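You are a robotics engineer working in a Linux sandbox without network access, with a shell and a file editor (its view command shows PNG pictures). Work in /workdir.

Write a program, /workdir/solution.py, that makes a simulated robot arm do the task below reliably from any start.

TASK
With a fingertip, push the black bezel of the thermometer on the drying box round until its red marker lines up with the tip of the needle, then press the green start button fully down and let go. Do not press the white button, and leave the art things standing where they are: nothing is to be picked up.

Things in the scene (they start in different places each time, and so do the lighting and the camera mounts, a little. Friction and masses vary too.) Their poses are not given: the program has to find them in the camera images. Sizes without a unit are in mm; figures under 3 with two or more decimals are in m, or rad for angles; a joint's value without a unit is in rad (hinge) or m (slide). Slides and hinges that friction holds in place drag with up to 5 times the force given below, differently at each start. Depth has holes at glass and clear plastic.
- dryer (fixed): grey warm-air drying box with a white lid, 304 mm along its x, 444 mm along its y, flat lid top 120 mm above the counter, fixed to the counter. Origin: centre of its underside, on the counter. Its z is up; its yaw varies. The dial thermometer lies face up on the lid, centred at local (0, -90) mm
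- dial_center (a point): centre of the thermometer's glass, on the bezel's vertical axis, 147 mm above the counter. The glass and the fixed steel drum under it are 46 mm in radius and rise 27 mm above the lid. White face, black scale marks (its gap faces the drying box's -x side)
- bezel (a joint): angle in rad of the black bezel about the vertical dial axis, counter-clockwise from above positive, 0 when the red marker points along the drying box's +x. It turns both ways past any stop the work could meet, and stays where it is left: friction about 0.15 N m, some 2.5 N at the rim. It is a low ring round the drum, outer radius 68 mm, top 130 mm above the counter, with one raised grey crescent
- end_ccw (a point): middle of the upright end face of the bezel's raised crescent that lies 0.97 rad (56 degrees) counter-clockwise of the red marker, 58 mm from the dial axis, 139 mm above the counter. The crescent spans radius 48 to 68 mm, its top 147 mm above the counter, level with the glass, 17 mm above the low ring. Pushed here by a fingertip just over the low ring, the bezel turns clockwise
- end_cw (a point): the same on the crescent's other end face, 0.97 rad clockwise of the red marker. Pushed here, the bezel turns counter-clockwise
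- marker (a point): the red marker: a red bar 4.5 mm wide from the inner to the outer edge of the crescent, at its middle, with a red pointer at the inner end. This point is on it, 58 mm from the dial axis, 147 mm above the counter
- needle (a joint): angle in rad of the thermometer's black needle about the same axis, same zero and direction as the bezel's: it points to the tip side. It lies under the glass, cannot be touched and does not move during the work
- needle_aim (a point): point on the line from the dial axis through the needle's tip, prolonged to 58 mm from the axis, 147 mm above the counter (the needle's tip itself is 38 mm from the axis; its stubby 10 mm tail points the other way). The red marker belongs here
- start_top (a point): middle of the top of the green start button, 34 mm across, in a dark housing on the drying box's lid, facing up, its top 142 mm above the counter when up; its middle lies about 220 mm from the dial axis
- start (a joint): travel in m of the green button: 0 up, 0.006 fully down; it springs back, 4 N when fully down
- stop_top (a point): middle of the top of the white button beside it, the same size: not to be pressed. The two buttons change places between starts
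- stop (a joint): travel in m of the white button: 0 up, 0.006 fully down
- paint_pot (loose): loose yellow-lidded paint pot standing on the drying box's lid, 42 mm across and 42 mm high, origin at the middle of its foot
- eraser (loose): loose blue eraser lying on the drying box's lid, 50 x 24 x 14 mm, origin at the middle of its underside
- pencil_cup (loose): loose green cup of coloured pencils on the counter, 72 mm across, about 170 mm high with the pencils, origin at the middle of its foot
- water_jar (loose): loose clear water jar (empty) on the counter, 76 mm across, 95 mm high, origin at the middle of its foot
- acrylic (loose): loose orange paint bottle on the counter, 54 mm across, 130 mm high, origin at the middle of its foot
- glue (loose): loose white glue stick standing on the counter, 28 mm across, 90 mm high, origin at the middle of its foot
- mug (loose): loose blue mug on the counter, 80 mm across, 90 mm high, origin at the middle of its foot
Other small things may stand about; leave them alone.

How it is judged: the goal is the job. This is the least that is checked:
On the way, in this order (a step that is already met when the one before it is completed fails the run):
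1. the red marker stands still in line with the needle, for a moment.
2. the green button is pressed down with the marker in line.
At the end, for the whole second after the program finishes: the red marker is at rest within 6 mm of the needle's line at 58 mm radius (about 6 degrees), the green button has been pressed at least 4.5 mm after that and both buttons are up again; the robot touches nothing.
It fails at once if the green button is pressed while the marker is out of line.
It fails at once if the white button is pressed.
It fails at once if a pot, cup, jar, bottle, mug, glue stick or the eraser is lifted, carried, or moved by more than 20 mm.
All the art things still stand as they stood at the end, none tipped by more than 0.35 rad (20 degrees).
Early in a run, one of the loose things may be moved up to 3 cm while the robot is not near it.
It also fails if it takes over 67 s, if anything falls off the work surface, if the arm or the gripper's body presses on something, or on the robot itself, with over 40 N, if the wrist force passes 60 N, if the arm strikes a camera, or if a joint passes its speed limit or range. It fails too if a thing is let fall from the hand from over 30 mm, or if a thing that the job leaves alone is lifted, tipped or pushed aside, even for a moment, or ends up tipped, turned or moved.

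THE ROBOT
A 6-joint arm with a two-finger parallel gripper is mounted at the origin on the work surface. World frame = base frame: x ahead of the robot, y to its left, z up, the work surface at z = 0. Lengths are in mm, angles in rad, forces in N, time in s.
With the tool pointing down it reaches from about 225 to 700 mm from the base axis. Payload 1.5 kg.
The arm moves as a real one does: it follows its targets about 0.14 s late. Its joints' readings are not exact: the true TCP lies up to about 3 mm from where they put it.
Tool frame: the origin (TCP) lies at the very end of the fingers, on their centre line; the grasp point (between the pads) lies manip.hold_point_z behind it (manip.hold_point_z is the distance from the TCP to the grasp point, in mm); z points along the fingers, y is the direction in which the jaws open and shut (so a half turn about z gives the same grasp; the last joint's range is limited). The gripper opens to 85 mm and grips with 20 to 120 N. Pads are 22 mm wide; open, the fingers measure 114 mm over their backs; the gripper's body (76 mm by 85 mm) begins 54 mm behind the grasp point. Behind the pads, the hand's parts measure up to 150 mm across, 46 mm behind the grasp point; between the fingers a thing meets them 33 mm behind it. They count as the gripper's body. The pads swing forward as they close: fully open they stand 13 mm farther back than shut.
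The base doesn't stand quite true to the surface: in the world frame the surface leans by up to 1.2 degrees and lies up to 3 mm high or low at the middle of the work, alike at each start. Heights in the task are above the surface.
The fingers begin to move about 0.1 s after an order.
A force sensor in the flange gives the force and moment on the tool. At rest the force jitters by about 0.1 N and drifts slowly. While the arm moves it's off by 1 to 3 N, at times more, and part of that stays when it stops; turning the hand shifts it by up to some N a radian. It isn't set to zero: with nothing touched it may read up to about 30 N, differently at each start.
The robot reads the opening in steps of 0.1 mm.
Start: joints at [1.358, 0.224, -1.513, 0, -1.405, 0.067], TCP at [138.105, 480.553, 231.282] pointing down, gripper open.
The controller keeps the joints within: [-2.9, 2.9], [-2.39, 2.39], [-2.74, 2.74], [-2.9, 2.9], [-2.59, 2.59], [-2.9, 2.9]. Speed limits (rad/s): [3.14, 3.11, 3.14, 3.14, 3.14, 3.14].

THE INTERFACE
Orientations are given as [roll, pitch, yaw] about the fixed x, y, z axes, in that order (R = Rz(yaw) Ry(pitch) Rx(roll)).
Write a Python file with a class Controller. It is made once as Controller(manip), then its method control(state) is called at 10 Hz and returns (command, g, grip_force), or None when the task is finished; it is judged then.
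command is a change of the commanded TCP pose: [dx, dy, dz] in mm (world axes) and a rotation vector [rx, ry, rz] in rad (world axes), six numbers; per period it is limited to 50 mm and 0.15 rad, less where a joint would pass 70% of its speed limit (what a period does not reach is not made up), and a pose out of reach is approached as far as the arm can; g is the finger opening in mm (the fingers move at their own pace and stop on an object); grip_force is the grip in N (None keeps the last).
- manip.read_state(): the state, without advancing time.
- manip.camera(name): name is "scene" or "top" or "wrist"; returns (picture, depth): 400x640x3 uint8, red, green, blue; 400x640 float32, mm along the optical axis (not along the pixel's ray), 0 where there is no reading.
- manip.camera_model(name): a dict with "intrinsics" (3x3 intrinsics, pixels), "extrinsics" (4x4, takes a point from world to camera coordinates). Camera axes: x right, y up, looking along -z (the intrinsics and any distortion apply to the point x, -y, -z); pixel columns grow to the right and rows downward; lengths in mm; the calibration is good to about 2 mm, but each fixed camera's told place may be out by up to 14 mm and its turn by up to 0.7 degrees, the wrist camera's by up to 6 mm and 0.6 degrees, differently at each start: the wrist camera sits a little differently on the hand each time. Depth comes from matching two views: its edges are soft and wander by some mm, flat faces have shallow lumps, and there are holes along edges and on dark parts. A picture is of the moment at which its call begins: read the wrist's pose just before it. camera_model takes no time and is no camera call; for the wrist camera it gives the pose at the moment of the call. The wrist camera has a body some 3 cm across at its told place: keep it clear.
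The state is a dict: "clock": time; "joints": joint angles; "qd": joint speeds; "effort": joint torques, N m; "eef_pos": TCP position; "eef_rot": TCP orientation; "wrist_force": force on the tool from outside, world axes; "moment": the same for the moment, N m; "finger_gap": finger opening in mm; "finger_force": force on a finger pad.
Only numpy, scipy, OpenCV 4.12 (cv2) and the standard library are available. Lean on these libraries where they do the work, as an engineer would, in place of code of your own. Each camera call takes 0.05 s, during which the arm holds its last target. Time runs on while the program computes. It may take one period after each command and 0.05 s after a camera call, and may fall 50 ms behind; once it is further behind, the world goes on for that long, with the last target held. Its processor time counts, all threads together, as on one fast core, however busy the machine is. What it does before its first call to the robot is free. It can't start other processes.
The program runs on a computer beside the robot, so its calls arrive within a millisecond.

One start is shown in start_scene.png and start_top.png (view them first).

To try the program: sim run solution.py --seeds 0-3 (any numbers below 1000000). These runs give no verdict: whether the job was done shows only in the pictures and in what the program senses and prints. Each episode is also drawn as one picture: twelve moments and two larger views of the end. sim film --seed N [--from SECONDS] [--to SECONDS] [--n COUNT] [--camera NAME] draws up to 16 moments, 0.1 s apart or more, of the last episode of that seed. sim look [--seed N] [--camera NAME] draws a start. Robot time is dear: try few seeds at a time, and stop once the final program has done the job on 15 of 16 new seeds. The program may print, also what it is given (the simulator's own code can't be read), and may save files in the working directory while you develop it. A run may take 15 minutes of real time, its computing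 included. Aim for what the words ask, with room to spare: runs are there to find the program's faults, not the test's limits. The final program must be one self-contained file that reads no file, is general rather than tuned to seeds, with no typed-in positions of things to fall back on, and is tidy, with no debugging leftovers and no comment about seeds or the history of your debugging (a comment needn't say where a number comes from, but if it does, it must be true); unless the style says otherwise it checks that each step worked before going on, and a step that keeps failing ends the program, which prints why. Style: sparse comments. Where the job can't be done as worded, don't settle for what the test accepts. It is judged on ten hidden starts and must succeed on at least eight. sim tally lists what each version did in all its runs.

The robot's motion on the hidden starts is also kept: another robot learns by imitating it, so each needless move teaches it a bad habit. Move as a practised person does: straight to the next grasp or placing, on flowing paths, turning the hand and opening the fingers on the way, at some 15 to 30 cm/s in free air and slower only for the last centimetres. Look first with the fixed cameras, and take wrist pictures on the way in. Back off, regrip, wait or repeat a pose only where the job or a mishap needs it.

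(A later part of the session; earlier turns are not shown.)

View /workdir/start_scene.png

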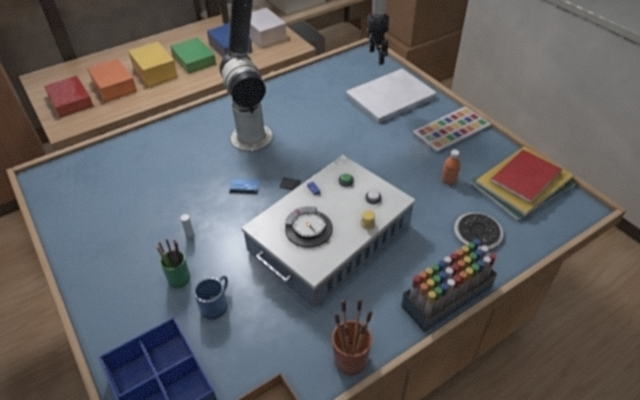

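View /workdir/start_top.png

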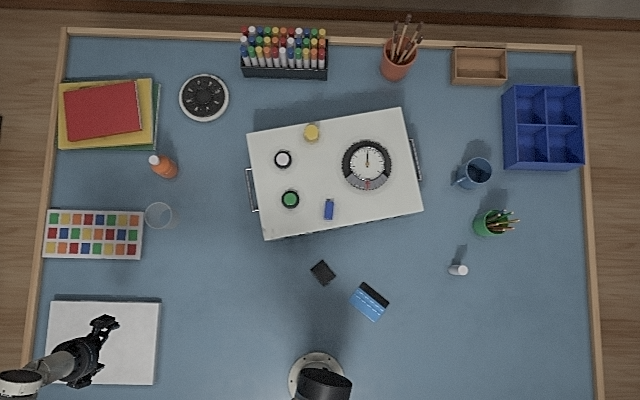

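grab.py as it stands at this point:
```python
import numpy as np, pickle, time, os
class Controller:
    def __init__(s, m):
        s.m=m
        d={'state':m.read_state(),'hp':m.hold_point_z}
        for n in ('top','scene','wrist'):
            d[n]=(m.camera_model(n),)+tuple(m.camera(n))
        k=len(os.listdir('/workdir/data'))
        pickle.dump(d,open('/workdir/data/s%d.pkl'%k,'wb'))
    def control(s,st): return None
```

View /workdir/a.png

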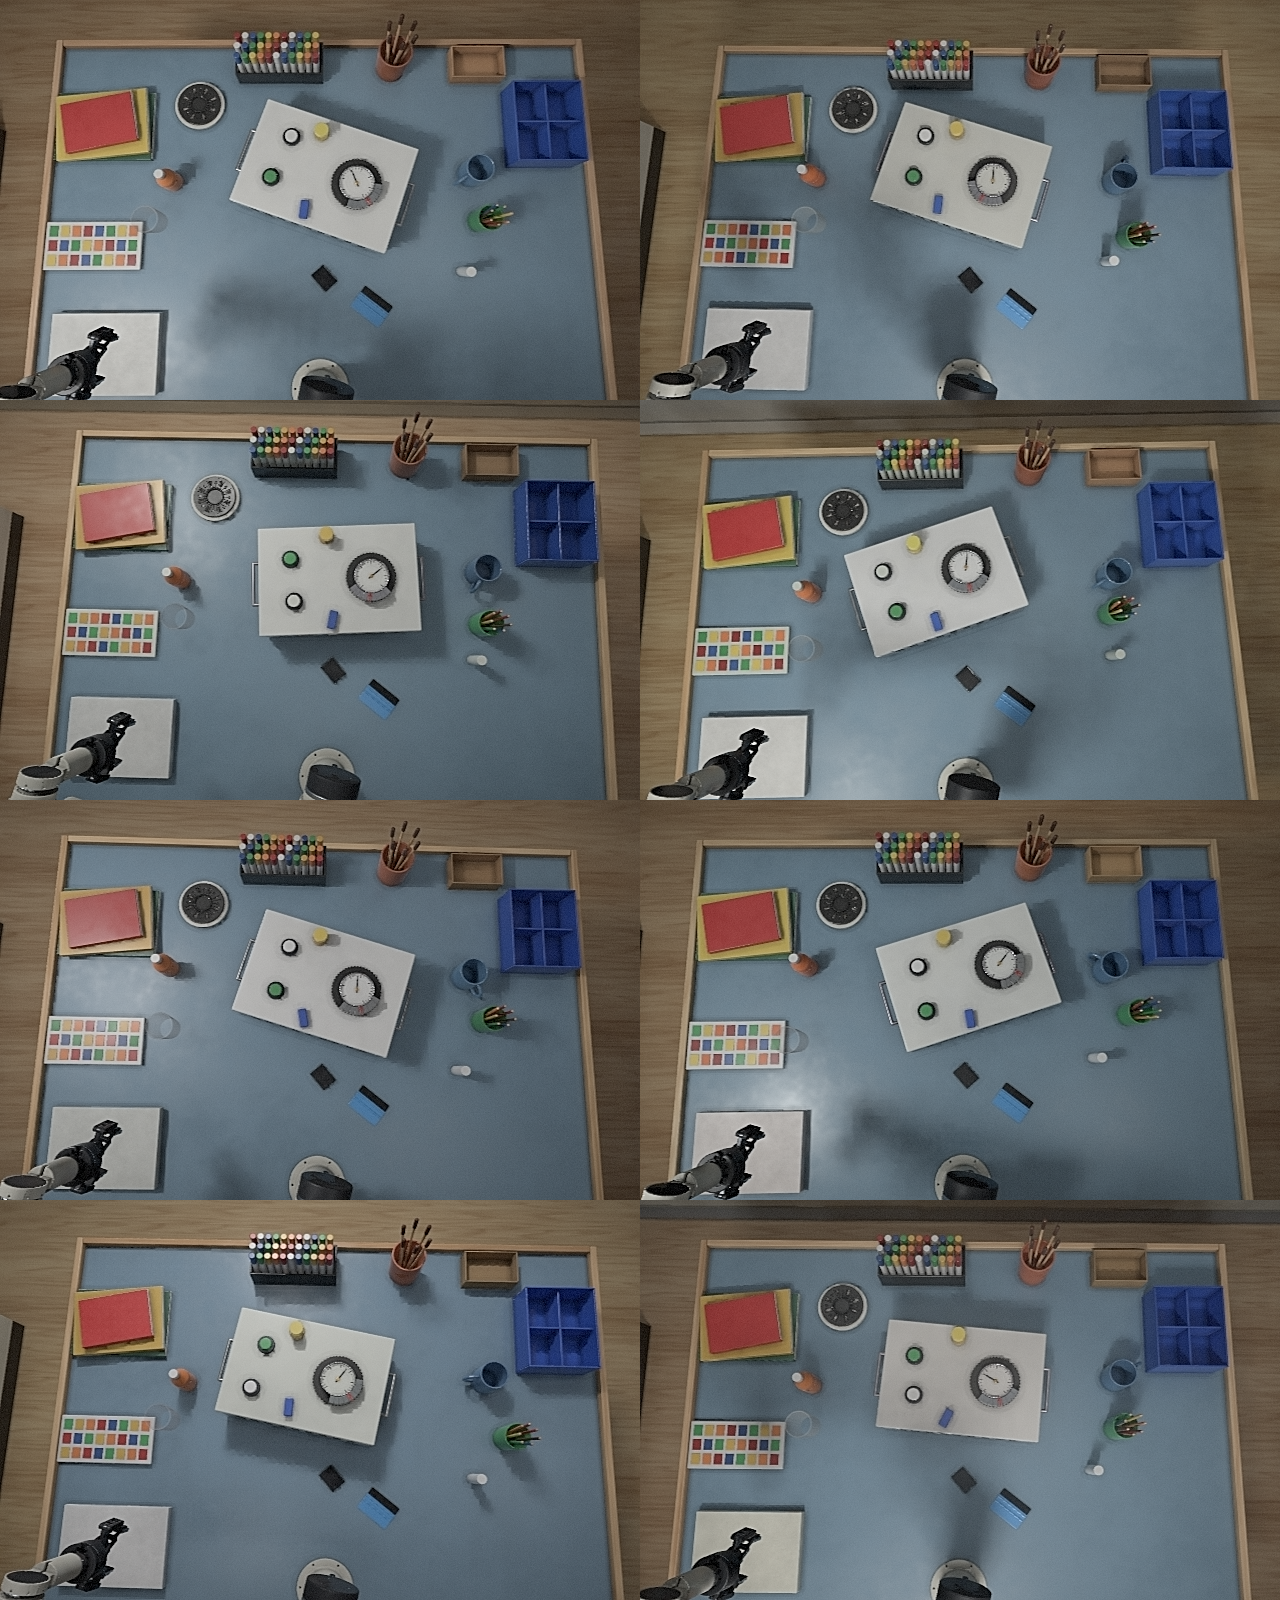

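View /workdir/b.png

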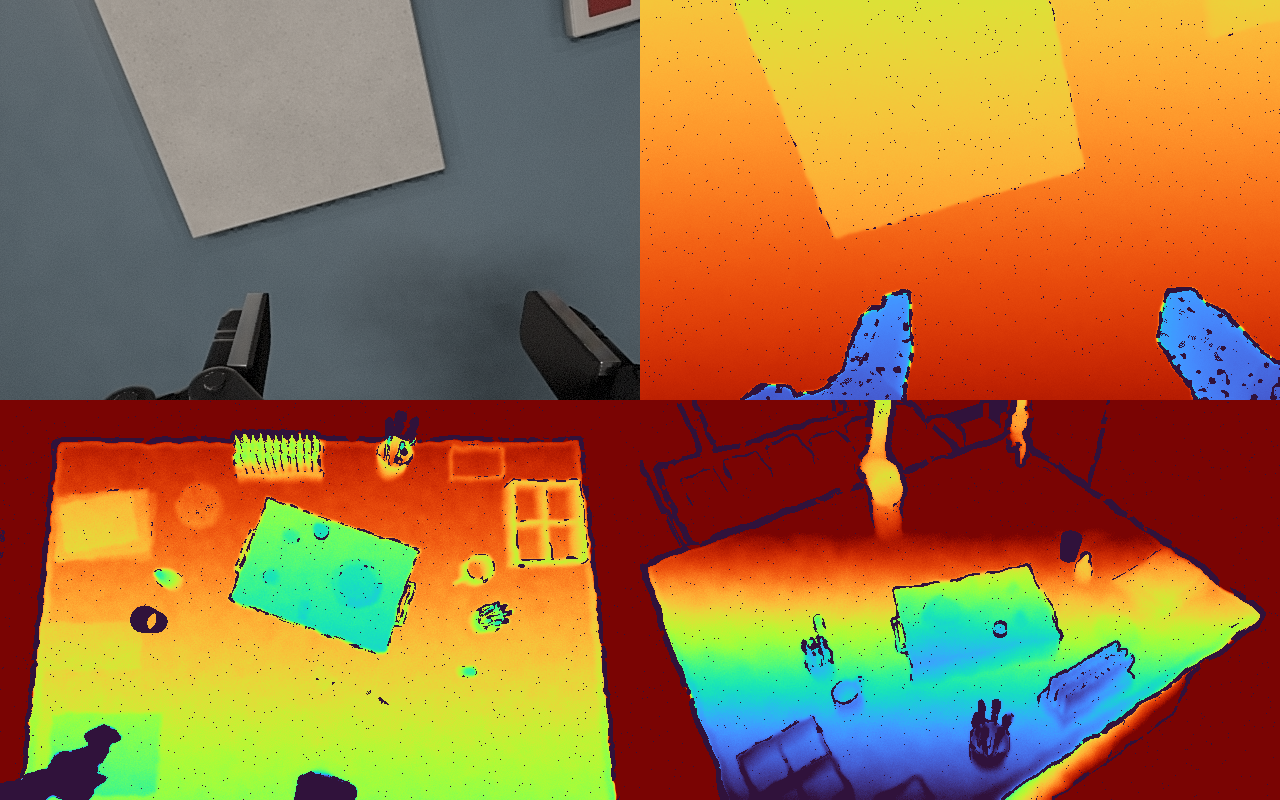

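```bash
cd /workdir; cat > v2.py <<'E'
import pickle,cv2,numpy as np
from scipy.spatial.transform import Rotation as Ro
np.set_printoptions(precision=3,suppress=True)
D=[pickle.load(open(f'data/s{i}.pkl','rb')) for i in range(8)]
def cloud(m,z):
    K=m['intrinsics'];T=np.linalg.inv(m['extrinsics'])
    v,u=np.indices(z.shape)
    P=np.stack([(u-K[0,2])/K[0,0]*z,-(v-K[1,2])/K[1,1]*z,-z],-1)
    return P@T[:3,:3].T+T[:3,3]
tiles=[]
for d in D:
    s=d['state'];T=np.eye(4);T[:3,:3]=Ro.from_euler('xyz',s['eef_rot']).as_matrix();T[:3,3]=s['eef_pos']
    C=np.linalg.inv(T)@np.linalg.inv(d['wrist'][0]['extrinsics'])
    print(C[:3].ravel(), d['wrist'][0]['intrinsics'][[0,0,1],[0,2,2]], list(d['wrist'][0]))
    m,im,z=d['top'];P=cloud(m,z)
    print(' top at',np.linalg.inv(m['extrinsics'])[:3,3])
    k=((P[...,2]>135)&(P[...,2]<160)&(z>0)&(abs(P[...,1])<250)&(P[...,0]>300)&(P[...,0]<700)).astype(np.uint8)
    n,l,st,c=cv2.connectedComponentsWithStats(k);i=1+np.argmax(st[1:,4]);print(' dial',P[l==i].mean(0))
    u,v=c[i].astype(int)
    tiles.append(cv2.resize(im[v-40:v+40,u-40:u+40,::-1],None,fx=4,fy=4,interpolation=cv2.INTER_CUBIC))
cv2.imwrite('a.png',np.vstack([np.hstack(tiles[:4]),np.hstack(tiles[4:])]))
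E
python3 v2.py
```

View /workdir/a.png

```text
[   0.       0.947    0.323   84.35     1.      -0.      -0.001  -22.779
   -0.001    0.323   -0.947 -142.295] [438.897 321.651 194.542] ['intrinsics', 'extrinsics']
 top at [ 359.193   -1.977 1241.96 ]
 dial [ 558.528 -101.024  144.973]
[   0.       0.947    0.323   84.35     1.      -0.      -0.001  -22.775
   -0.001    0.323   -0.947 -142.297] [438.897 321.651 194.542] ['intrinsics', 'extrinsics']
 top at [ 334.595   -2.479 1256.745]
 dial [520.227 -39.842 137.538]
[   0.       0.947    0.323   84.351    1.      -0.      -0.001  -22.782
   -0.001    0.323   -0.947 -142.298] [438.897 321.651 194.542] ['intrinsics', 'extrinsics']
 top at [ 362.537    8.77  1269.991]
 dial [ 556.148 -115.189  143.882]
[   0.       0.947    0.323   84.351    1.      -0.      -0.001  -22.78
   -0.001    0.323   -0.947 -142.297] [438.897 321.651 194.542] ['intrinsics', 'extrinsics']
 top at [ 331.899   11.786 1256.706]
 dial [554.075   4.254 137.841]
[   0.       0.947    0.323   84.352    1.      -0.      -0.001  -22.788
   -0.001    0.323   -0.947 -142.291] [438.897 321.651 194.542] ['intrinsics', 'extrinsics']
 top at [ 350.443   25.079 1270.667]
 dial [551.933 -90.014 148.247]
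[   0.       0.947    0.323   84.352    1.      -0.      -0.001  -22.789
   -0.001    0.323   -0.947 -142.291] [438.897 321.651 194.542] ['intrinsics', 'extrinsics']
 top at [ 345.932   20.9   1246.414]
 dial [678.465  49.032 146.161]
[   0.       0.947    0.323   84.351    1.      -0.      -0.001  -22.778
   -0.001    0.323   -0.947 -142.301] [438.897 321.651 194.542] ['intrinsics', 'extrinsics']
 top at [ 326.584   -2.029 1242.991]
 dial [562.54  -26.199 145.21 ]
[   0.       0.947    0.323   84.352    1.      -0.      -0.001  -22.782
   -0.001    0.323   -0.947 -142.297] [438.897 321.651 194.542] ['intrinsics', 'extrinsics']
 top at [ 369.62    -3.006 1254.652]
 dial [560.73  -98.159 143.962]
```

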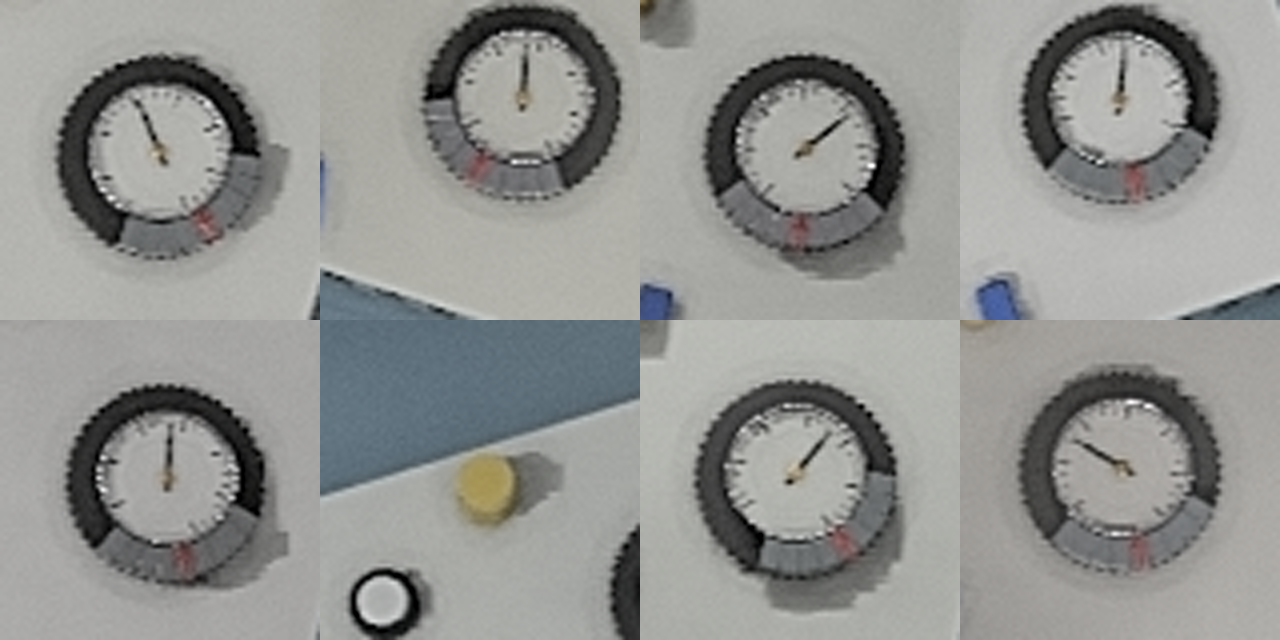

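```bash
cd /workdir; cat > per.py <<'E'
import numpy as np, cv2
from scipy.spatial.transform import Rotation
class View:
    def __init__(self, model, picture, depth):
        self.K=np.asarray(model['intrinsics'],float); self.pose=np.linalg.inv(model['extrinsics'])
        self.rgb=picture.astype(np.float32); self.depth=depth
    def cloud(self, step=1):
        z=self.depth[::step,::step]; v,u=np.indices(z.shape)*step; K=self.K
        P=np.stack([(u-K[0,2])/K[0,0]*z,-(v-K[1,2])/K[1,1]*z,-z],-1)
        P=P@self.pose[:3,:3].T+self.pose[:3,3]; P[z<=0]=np.nan
        return P
    def project(self,P):
        c=(P-self.pose[:3,3])@self.pose[:3,:3]; K=self.K
        return K[0,2]-K[0,0]*c[...,0]/c[...,2], K[1,2]+K[1,1]*c[...,1]/c[...,2]
    def sample(self,P):
        u,v=self.project(P)
        return cv2.remap(self.rgb,u.astype(np.float32),v.astype(np.float32),cv2.INTER_LINEAR,borderValue=(np.nan,)*3)
def grid(c,half,step):
    a=np.arange(-half,half+step/2,step); x,y=np.meshgrid(a,a,indexing='ij')
    return np.stack([x,y,0*x],-1)+c
def polar(c,r,a):
    return np.stack([np.outer(np.cos(a),r),np.outer(np.sin(a),r),np.zeros((len(a),len(r)))],-1)+c
def survey(v):
    P=v.cloud()
    k=((abs(P[...,2]-130)<32)&(np.hypot(P[...,0],P[...,1])<850)).astype(np.uint8)
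    k=cv2.morphologyEx(cv2.morphologyEx(k,cv2.MORPH_CLOSE,np.ones((3,3))),cv2.MORPH_OPEN,np.ones((15,15)))
    n,l,st,_=cv2.connectedComponentsWithStats(k); lid=l==1+np.argmax(st[1:,4])
    L=P[lid]; mid=np.nanmedian(L,0)
    G=grid(mid+[0,0,18],260,2.); g=v.sample(G).mean(-1)
    r=np.linalg.norm(grid(0,80,2.),axis=-1); T=np.where((r>47)&(r<68),0,1).astype(np.float32)
    s=cv2.matchTemplate(np.nan_to_num(g),T,cv2.TM_CCOEFF_NORMED)
    i,j=np.unravel_index(s.argmax(),s.shape); c=G[i+40,j+40].copy(); c[2]=mid[2]+27
    A=np.radians(np.arange(360))
    p=v.sample(polar(c,np.arange(51,66),A)); red=(p[...,0]-p[...,1:].mean(-1)).mean(1)
    p=v.sample(polar(c-[0,0,5],np.arange(14,30),A)).mean((1,2))
    rgb=v.rgb; gr=((rgb[...,1]>1.25*np.maximum(rgb[...,0],rgb[...,2])+5)&lid).astype(np.uint8)
    n,l,st,_=cv2.connectedComponentsWithStats(gr); b=np.nanmean(P[l==1+np.argmax(st[1:,4])],0)
    return c,A[red.argmax()],A[p.argmin()],b,s.max(),mid
if __name__=='__main__':
    import pickle,time
    np.set_printoptions(precision=1,suppress=True)
    for i in range(8):
        d=pickle.load(open(f'data/s{i}.pkl','rb')); t=time.time()
        c,m,n,b,s,mid=survey(View(*d['top'])); print(c,np.degrees([m,n]),b,np.linalg.norm((b-c)[:2]).round(),s,mid,time.time()-t)
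E
python3 per.py
cat > explore.py <<'E'
import sys; sys.path.insert(0,'/workdir')
import pickle,os
E
sed '/^if __name__/,$d' per.py >> explore.py
cat >> explore.py <<'E'
class Controller:
    def __init__(s,m):
        s.m=m; s.log=[]; s.pics=[]; s.gen=s.run()
    def control(s,st):
        s.st=st; s.log.append((st,getattr(s,'p',None)))
        return next(s.gen,None)
    def shot(s):
        st=s.m.read_state(); mo=s.m.camera_model('wrist'); s.pics.append((st,mo)+tuple(s.m.camera('wrist')))
    def go(s,q,T,shots=()):
        p0=s.p.copy(); n=int(T*10)
        for i in range(1,n+1):
            if i in shots: s.shot()
            u=i/n; p=p0+(q-p0)*u*u*(3-2*u); d=p-s.p; s.p=p
            yield [*d[:3],0,0,d[3]],0,60
    def run(s):
        mo=s.m.camera_model('top'); c,m,n,b,_,_=survey(View(mo,*s.m.camera('top')))
        s.p=np.array([*s.st['eef_pos'],s.st['eef_rot'][2]])
        w=lambda a:(a+np.pi)%(2*np.pi)-np.pi
        sg=np.sign(w(n-m)); a=m-sg*1.3
        def at(a,h,r=64): return np.array([c[0]+r*np.cos(a),c[1]+r*np.sin(a),c[2]+h,w(a+np.pi)])
        yield from s.go(at(a,90),3.2,(24,28,31))
        for q in (at(a,90),at(a,50),at(a,20),at(a+sg*1.3,20),at(a+sg*2.6,20)):
            yield from s.go(q,1.5 if abs(q[3]-s.p[3])>.1 else .5); yield from s.go(q,.4); s.shot()
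        q=np.array([b[0],b[1],c[2]+55,s.p[3]])
        yield from s.go(q,1.5,(10,13)); yield from s.go(q,.4); s.shot()
        k=len([f for f in os.listdir('/workdir/data') if f[0]=='e'])
        pickle.dump((s.log,s.pics,(c,m,n,b)),open('/workdir/data/e%d.pkl'%k,'wb'))
E
```

```text
[564.7 -97.5 152.3] [211.  20.] [588.5 131.6 140.4] 230.0 0.8392881 [586.7 -15.5 125.3] 0.08524227142333984
[568.8 -67.1 133.8] [148. 356.] [583.9 153.8 123.9] 221.0 0.8394365 [584.8  14.9 106.8] 0.05745291709899902
[ 565.6 -117.6  148. ] [174. 316.] [610.1 107.6 136.4] 230.0 0.787139 [555.6 -25.6 121. ] 0.046862125396728516
[601.2   7.3 139.3] [189. 355.] [484.1 197.3 131.7] 223.0 0.84445196 [563.2  95.3 112.3] 0.04679512977600098
[554.2 -93.8 158.2] [191. 357.] [551.2 127.6 148.5] 221.0 0.82063043 [570.2  -9.8 131.2] 0.043903350830078125
[ 606.9 -104.9  136.8] [240. 323.] [482.8  96.4 128.5] 236.0 0.80567217 [572.9 -14.9 109.8] 0.039307594299316406
[564.2 -22.3 151.6] [217. 330.] [660.  178.3 142.5] 222.0 0.77181154 [574.2  61.7 124.6] 0.04015231132507324
[572.3 -97.2 149.4] [191.  61.] [640.3 125.3 140.1] 233.0 0.8240611 [572.3  -7.2 122.4] 0.037744760513305664
```

```bash
cd /workdir; sim run explore.py --seeds 6-6; sim run explore.py --seeds 3-3; ls pics data; cat > v3.py <<'E'
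import pickle,cv2,numpy as np,sys
np.set_printoptions(precision=2,suppress=True,linewidth=200)
log,pics,_=pickle.load(open('data/e0.pkl','rb'))
t=[p[2][:,:,::-1] for p in pics]; t+=[t[0]*0]*(12-len(t))
cv2.imwrite('a.png',np.vstack([np.hstack(t[i:i+3]) for i in range(0,12,3)]))
for st,p in log[1::3]: print(round(st['clock'],2),p,st['eef_pos']-p[:3],st['eef_rot'],st['wrist_force'],st['finger_gap'],st['joints'])
E
python3 v3.py
```

View /workdir/a.png

```text
seed 6: ran (13.5 s)
  peaks (forces smoothed over 0.04 s; joint_speed as a share of its limit): {'wrist_N': 1.23, 'joint_speed': 0.44}
seed 6 drawn, picture: /workdir/pics/film_9_6.png
1 run
seed 3: ran (13.5 s)
  peaks (forces smoothed over 0.04 s; joint_speed as a share of its limit): {'wrist_N': 1.13, 'joint_speed': 0.43}
seed 3 drawn, picture: /workdir/pics/film_10_3.png
1 run
data:
e0.pkl
e1.pkl
s0.pkl
s1.pkl
s2.pkl
s3.pkl
s4.pkl
s5.pkl
s6.pkl
s7.pkl

pics:
film_10_3.png
film_9_6.png
0.15 [139.24 478.45 230.74   1.29] [-1.23  1.84 -0.03] [-3.14  0.    1.29] [-2.93  8.15  0.75] 85.37400000000001 [ 1.36  0.22 -1.51  0.   -1.4   0.07]
0.45 [156.46 452.74 231.09   1.3 ] [-9.97 13.9   0.41] [-3.14  0.    1.3 ] [-3.42  7.85  1.08] 43.962 [ 1.33  0.2  -1.55  0.   -1.4   0.04]
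0.75 [190.65 401.66 231.79   1.32] [-15.95  24.16   0.43] [-3.14  0.    1.31] [-4.77  8.11  3.41] 0.204 [ 1.25  0.11 -1.64  0.   -1.39 -0.06]
1.05 [237.57 331.56 232.74   1.34] [-21.07  32.15   0.45] [-3.14  0.    1.33] [-3.39  8.68  0.46] 0.0 [ 1.11  0.01 -1.74  0.   -1.39 -0.22]
1.35 [292.99 248.78 233.86   1.36] [-23.54  38.6    0.56] [ 3.14 -0.    1.35] [-2.11  8.81  0.89] 0.0 [ 0.9  -0.08 -1.83  0.   -1.39 -0.45]
1.65 [352.65 159.66 235.08   1.39] [-24.43  41.36   0.56] [ 3.14 -0.01  1.38] [-5.17  8.6   1.51] 0.0 [ 0.64 -0.11 -1.85  0.   -1.39 -0.74]
1.95 [412.31  70.53 236.29   1.42] [-26.86  39.58   0.56] [ 3.13 -0.    1.41] [-4.31  8.6  -0.94] 0.0 [ 0.36 -0.06 -1.81  0.   -1.39 -1.05]
2.25 [467.72 -12.25 237.41   1.45] [-24.73  36.4    1.21] [ 3.13 -0.    1.43] [-4.66  7.75  0.68] 0.0 [ 0.13  0.06 -1.68  0.   -1.39 -1.3 ]
2.6 [514.65 -82.35 238.37   1.47] [-20.32  28.62   1.67] [ 3.13 -0.    1.46] [-4.39  8.34  2.17] 0.0 [-0.04  0.21 -1.51  0.   -1.41 -1.5 ]
2.95 [ 548.84 -133.42  239.06    1.48] [-11.96  16.25   1.58] [3.13 0.   1.48] [-5.34  8.53 -0.42] 0.0 [-0.15  0.35 -1.33  0.   -1.45 -1.63]
3.3 [ 566.06 -159.14  239.41    1.49] [-5.46  6.4   1.79] [3.14 0.   1.49] [-4.52  8.17  0.81] 0.0 [-0.21  0.45 -1.21  0.   -1.48 -1.7 ]
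3.6 [ 567.29 -160.98  239.43    1.49] [-0.31  0.57  0.58] [3.14 0.   1.49] [-4.29  8.49  1.04] 0.0 [-0.22  0.48 -1.17  0.   -1.5  -1.71]
3.9 [ 567.29 -160.98  239.43    1.49] [0.06 0.47 0.67] [ 3.14 -0.    1.49] [-4.58  8.57  0.83] 0.0 [-0.22  0.48 -1.17  0.   -1.5  -1.71]
4.2 [ 567.29 -160.98  239.43    1.49] [0.13 0.46 0.56] [ 3.14 -0.    1.49] [-4.34  8.74  0.69] 0.0 [-0.22  0.48 -1.16  0.   -1.5  -1.71]
4.55 [ 567.29 -160.98  225.35    1.49] [ 0.49  0.37 13.82] [ 3.14 -0.    1.49] [-5.25  8.64  2.04] 0.0 [-0.22  0.48 -1.17  0.   -1.5  -1.71]
4.85 [ 567.29 -160.98  199.43    1.49] [-0.27  0.07  8.44] [-3.14 -0.    1.49] [-4.17  8.86  0.64] 0.0 [-0.22  0.49 -1.22  0.   -1.43 -1.71]
5.15 [ 567.29 -160.98  199.43    1.49] [ 0.17 -0.03  0.88] [ 3.14 -0.    1.49] [-4.59  8.59  0.86] 0.0 [-0.22  0.49 -1.24  0.   -1.41 -1.71]
5.5 [ 567.29 -160.98  188.87    1.49] [ 0.37 -0.07  8.9 ] [3.14 0.   1.49] [-4.13  8.36  2.49] 0.0 [-0.22  0.49 -1.24  0.   -1.4  -1.71]
5.8 [ 567.29 -160.98  169.43    1.49] [-0.31  0.08  5.93] [-3.14 -0.    1.49] [-5.32  8.33  0.97] 0.0 [-0.22  0.51 -1.28  0.   -1.36 -1.71]
6.1 [ 567.29 -160.98  169.43    1.49] [ 0.12 -0.01  0.66] [ 3.14 -0.    1.49] [-4.39  8.8   1.06] 0.0 [-0.22  0.51 -1.29  0.   -1.35 -1.71]
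6.45 [ 564.48 -158.47  169.43    1.43] [ 1.81 -2.27 -0.92] [-3.14 -0.    1.47] [-4.59  8.08  1.16] 0.0 [-0.22  0.51 -1.29  0.   -1.34 -1.69]
6.75 [ 552.31 -147.6   169.43    1.15] [ 4.76 -7.12 -4.  ] [-3.13  0.    1.28] [-2.81  8.89  0.35] 0.0 [-0.21  0.49 -1.33  0.   -1.33 -1.5 ]
7.05 [ 535.51 -132.61  169.43    0.78] [ 6.37 -8.43 -3.74] [-3.13  0.    0.94] [-2.08  7.73  2.  ] 0.0 [-0.2   0.44 -1.4   0.   -1.31 -1.14]
7.35 [ 519.64 -118.44  169.43    0.42] [ 5.51 -7.55 -3.46] [-3.14  0.01  0.57] [-0.55  5.27  2.07] 0.0 [-0.17  0.38 -1.47  0.   -1.3  -0.74]
7.65 [ 510.24 -110.05  169.43    0.21] [ 2.17 -4.49 -3.19] [-3.14  0.01  0.28] [0.69 3.79 0.44] 0.0 [-0.16  0.34 -1.53  0.   -1.28 -0.44]
7.95 [ 509.5  -109.39  169.43    0.19] [-0.6  -1.1  -1.93] [-3.14  0.    0.19] [0.42 2.77 1.24] 0.0 [-0.15  0.33 -1.54  0.   -1.28 -0.34]
8.3 [ 509.94 -108.5   169.43    0.18] [-0.31 -0.66  0.3 ] [-3.14  0.    0.19] [0.12 2.74 0.44] 0.0 [-0.15  0.32 -1.54  0.   -1.28 -0.34]
8.6 [515.51 -97.2  169.43  -0.04] [-4.54 -5.51  0.31] [-3.14  0.    0.07] [-0.43  2.35  1.09] 0.0 [-0.13  0.32 -1.54  0.   -1.28 -0.21]
8.9 [524.92 -78.12 169.43  -0.39] [-5.68 -8.46  1.19] [-3.14 -0.   -0.23] [-0.65  0.09  1.01] 0.0 [-0.1   0.33 -1.53  0.   -1.28  0.13]
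9.2 [534.87 -57.92 169.43  -0.77] [-4.75 -8.45  1.19] [-3.14 -0.01 -0.61] [-1.   -2.56  2.58] 0.0 [-0.06  0.35 -1.5   0.   -1.28  0.55]
9.5 [542.09 -43.29 169.43  -1.04] [-3.21 -5.35  1.19] [-3.14 -0.   -0.94] [-2.95 -2.87  0.23] 0.0 [-0.03  0.37 -1.48  0.   -1.29  0.91]
9.8 [543.75 -39.91 169.43  -1.11] [-0.77 -0.14  1.15] [-3.14 -0.   -1.09] [-3.31 -3.2   1.36] 0.0 [-0.01  0.38 -1.47  0.   -1.29  1.08]
10.1 [543.75 -39.91 169.43  -1.11] [-0.02  0.24  0.64] [-3.14 -0.   -1.11] [-3.85 -2.41  1.22] 0.0 [-0.01  0.38 -1.46  0.   -1.3   1.1 ]
10.45 [553.79 -22.73 173.07  -1.11] [ -5.96 -10.16  -1.46] [-3.14 -0.   -1.11] [-3.86 -2.91  0.45] 0.0 [ 0.    0.39 -1.44  0.   -1.31  1.11]
10.75 [577.74  18.23 181.75  -1.11] [-10.78 -18.71  -3.27] [-3.14 -0.   -1.11] [-4.06 -5.21 -0.03] 0.0 [ 0.06  0.44 -1.36  0.   -1.34  1.17]
11.05 [606.32  67.13 192.11  -1.11] [-11.96 -20.66  -3.64] [-3.14 -0.   -1.11] [-4.8  -2.88  1.15] 0.0 [ 0.13  0.52 -1.23  0.   -1.39  1.24]
11.4 [630.27 108.09 200.79  -1.11] [ -9.09 -15.42  -2.53] [-3.14 -0.   -1.11] [-3.93 -2.54  1.32] 0.0 [ 0.2   0.61 -1.08  0.   -1.46  1.31]
11.75 [640.31 125.27 204.43  -1.11] [-2.27 -3.27 -0.56] [-3.14 -0.   -1.11] [-2.75 -2.96  1.42] 0.0 [ 0.24  0.68 -0.96  0.   -1.5   1.35]
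12.05 [640.31 125.27 204.43  -1.11] [-0.13  0.37  0.31] [ 3.14  0.   -1.11] [-3.94 -2.94  0.86] 0.0 [ 0.24  0.69 -0.94  0.   -1.51  1.35]
```

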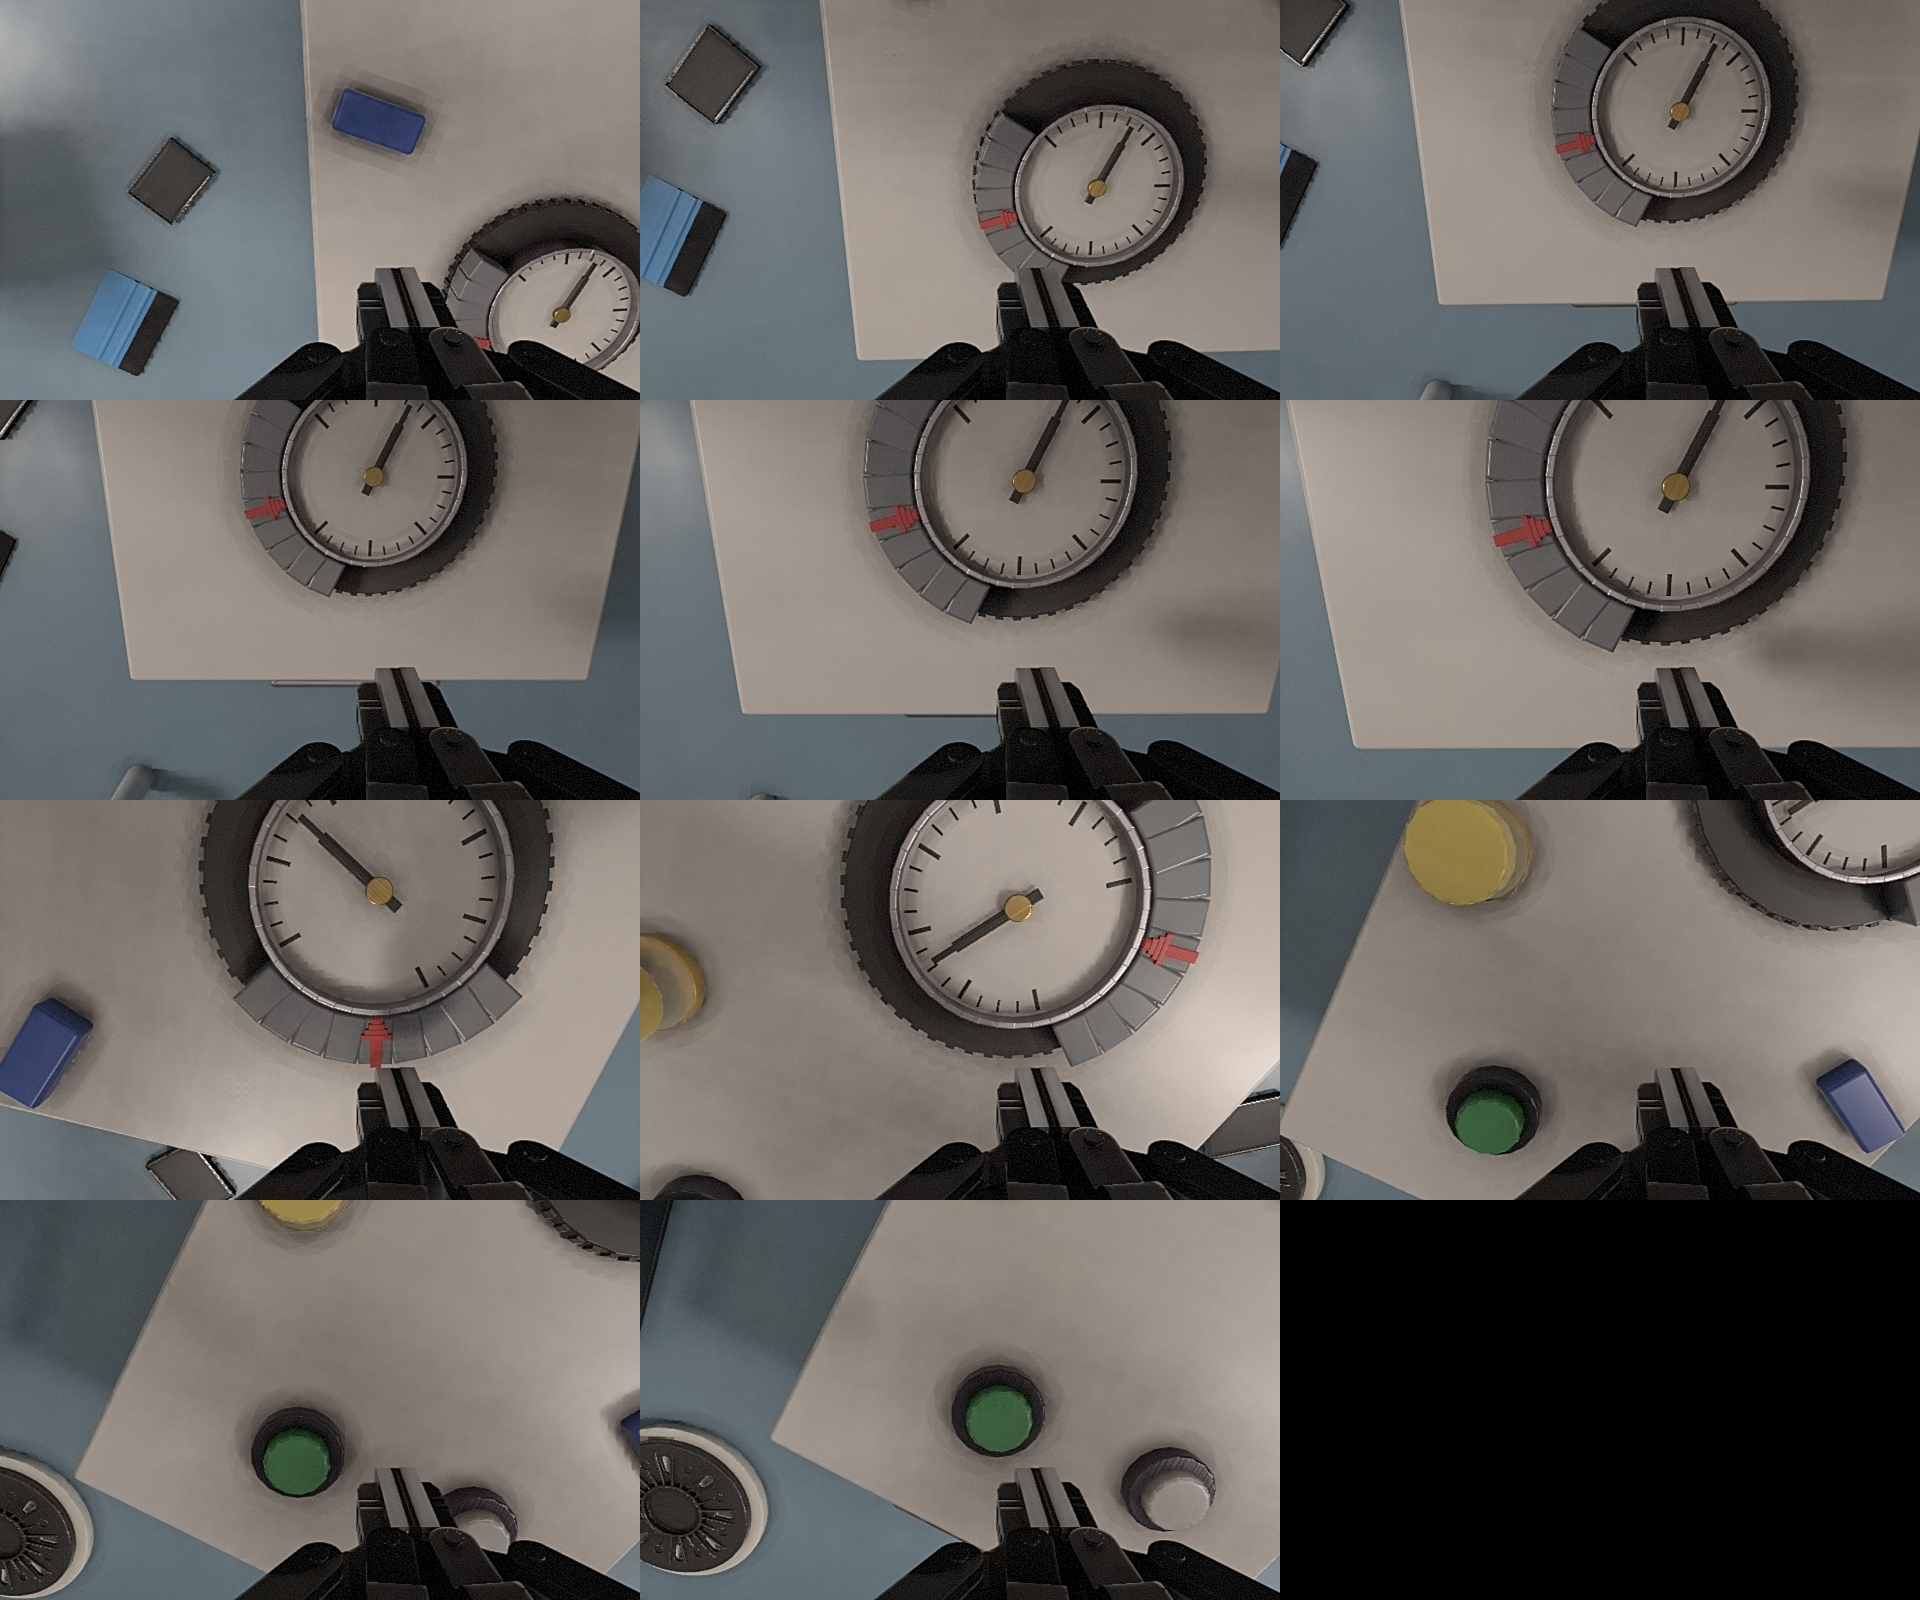

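```bash
cd /workdir; cat > v4.py <<'E'
import pickle,cv2,numpy as np,sys
from per import *
np.set_printoptions(precision=2,suppress=True,linewidth=200)
rows=[]
def dm(z,a,b): return cv2.applyColorMap(np.clip(np.nan_to_num((z-a)/(b-a)*255),0,255).astype(np.uint8),cv2.COLORMAP_TURBO)
for k in (0,1):
    log,pics,g=pickle.load(open(f'data/e{k}.pkl','rb')); print(g)
    st,mo,im,z=pics[3]
    v=View(mo,im,z); R=Rotation.from_euler('xyz',st['eef_rot']).as_matrix()
    big=cv2.resize((255*(im[240:360,330:490,::-1]/255)**.6).astype(np.uint8),None,fx=4,fy=4,interpolation=cv2.INTER_CUBIC)
    for p in ([11,7,0],[11,-7,0],[11,0,0],[11,7,-37],[11,-7,-37],[11,0,-37]):
        u,w=v.project(st['eef_pos']+R@p); cv2.circle(big,(int((u-330+.5)*4),int((w-240+.5)*4)),3,(0,0,255),-1)
    rows.append(np.hstack([big,cv2.resize(dm(z[240:360,330:490],110,180),None,fx=4,fy=4,interpolation=0),np.vstack([dm(v.cloud()[...,2],110,160),np.zeros((80,640,3),np.uint8)])]))
    for st,mo,im,z in pics:
        v=View(mo,im,z);P=v.cloud();R=Rotation.from_euler('xyz',st['eef_rot']).as_matrix()
        L=P[abs(P[...,2]-120)<12]; 
        for _ in range(4):
            A=np.c_[L[:,:2]-g[0][:2],np.ones(len(L))]; co=np.linalg.lstsq(A,L[:,2],rcond=None)[0]; e=A@co-L[:,2]; L=L[abs(e)<2*e.std()]
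        T=(P-st['eef_pos'])@R; f=T[(abs(T[...,1])<10)&(T[...,2]<-5)&(T[...,2]>-30)&(abs(T[...,0])<30)]
        print(np.degrees(co[:2]),co[2].round(2),e.std().round(2),'finger x',len(f),np.percentile(f[:,0],[25,50,75]))
cv2.imwrite('a.png',np.vstack(rows))
E
python3 v4.py
```

View /workdir/a.png

View /workdir/pics/film_10_3.png

```text
(array([572.33, -97.18, 149.43]), np.float64(3.3335788713091694), np.float64(1.064650843716541), array([640.31, 125.27, 140.14]))
[-0.56 -1.04] 127.11 0.58 finger x 1915 [ 9.47 12.49 12.87]
[-0.6  -1.03] 126.78 0.57 finger x 1938 [ 9.32 12.37 12.84]
[-0.6  -1.01] 126.68 0.58 finger x 1881 [ 9.22 12.38 12.86]
[-0.6  -1.02] 126.62 0.58 finger x 1940 [ 9.41 12.28 12.71]
[-0.61 -1.01] 126.4 0.54 finger x 1929 [ 9.71 12.44 12.83]
[-0.62 -1.02] 126.23 0.52 finger x 1925 [ 9.59 12.47 12.87]
[-0.65 -0.71] 126.18 0.52 finger x 1923 [ 9.46 12.46 12.9 ]
[-0.33 -0.58] 126.44 0.51 finger x 1889 [ 9.34 12.48 12.88]
[-0.32 -0.59] 126.46 0.53 finger x 1887 [ 9.41 12.44 12.85]
[-0.3  -0.59] 126.47 0.54 finger x 1861 [ 9.43 12.32 12.77]
[-0.31 -0.58] 126.44 0.55 finger x 1943 [ 9.47 12.36 12.77]
(array([ 565.57, -117.61,  147.96]), np.float64(3.036872898470133), np.float64(5.515240436302081), array([610.09, 107.58, 136.4 ]))
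[-0.32 -0.53] 123.33 0.59 finger x 1930 [11.02 12.31 12.71]
[-0.24 -0.58] 123.68 0.57 finger x 1973 [11.01 12.29 12.68]
[-0.22 -0.61] 123.79 0.57 finger x 1903 [10.11 12.28 12.68]
[-0.2  -0.62] 123.8 0.57 finger x 1906 [ 9.8  12.37 12.75]
[-0.2  -0.63] 123.8 0.54 finger x 1850 [10.79 12.29 12.64]
[-0.2  -0.62] 123.79 0.52 finger x 1781 [11.5  12.42 12.73]
[-0.57 -0.58] 123.55 0.52 finger x 1975 [10.57 12.31 12.67]
[-0.73 -0.92] 123.48 0.53 finger x 2060 [10.56 12.29 12.63]
[-0.69 -0.92] 124.35 0.54 finger x 2084 [10.11 12.36 12.76]
[-0.67 -0.93] 124.83 0.55 finger x 1936 [10.04 12.37 12.76]
[-0.65 -0.93] 125.19 0.55 finger x 1828 [10.56 12.33 12.68]
```

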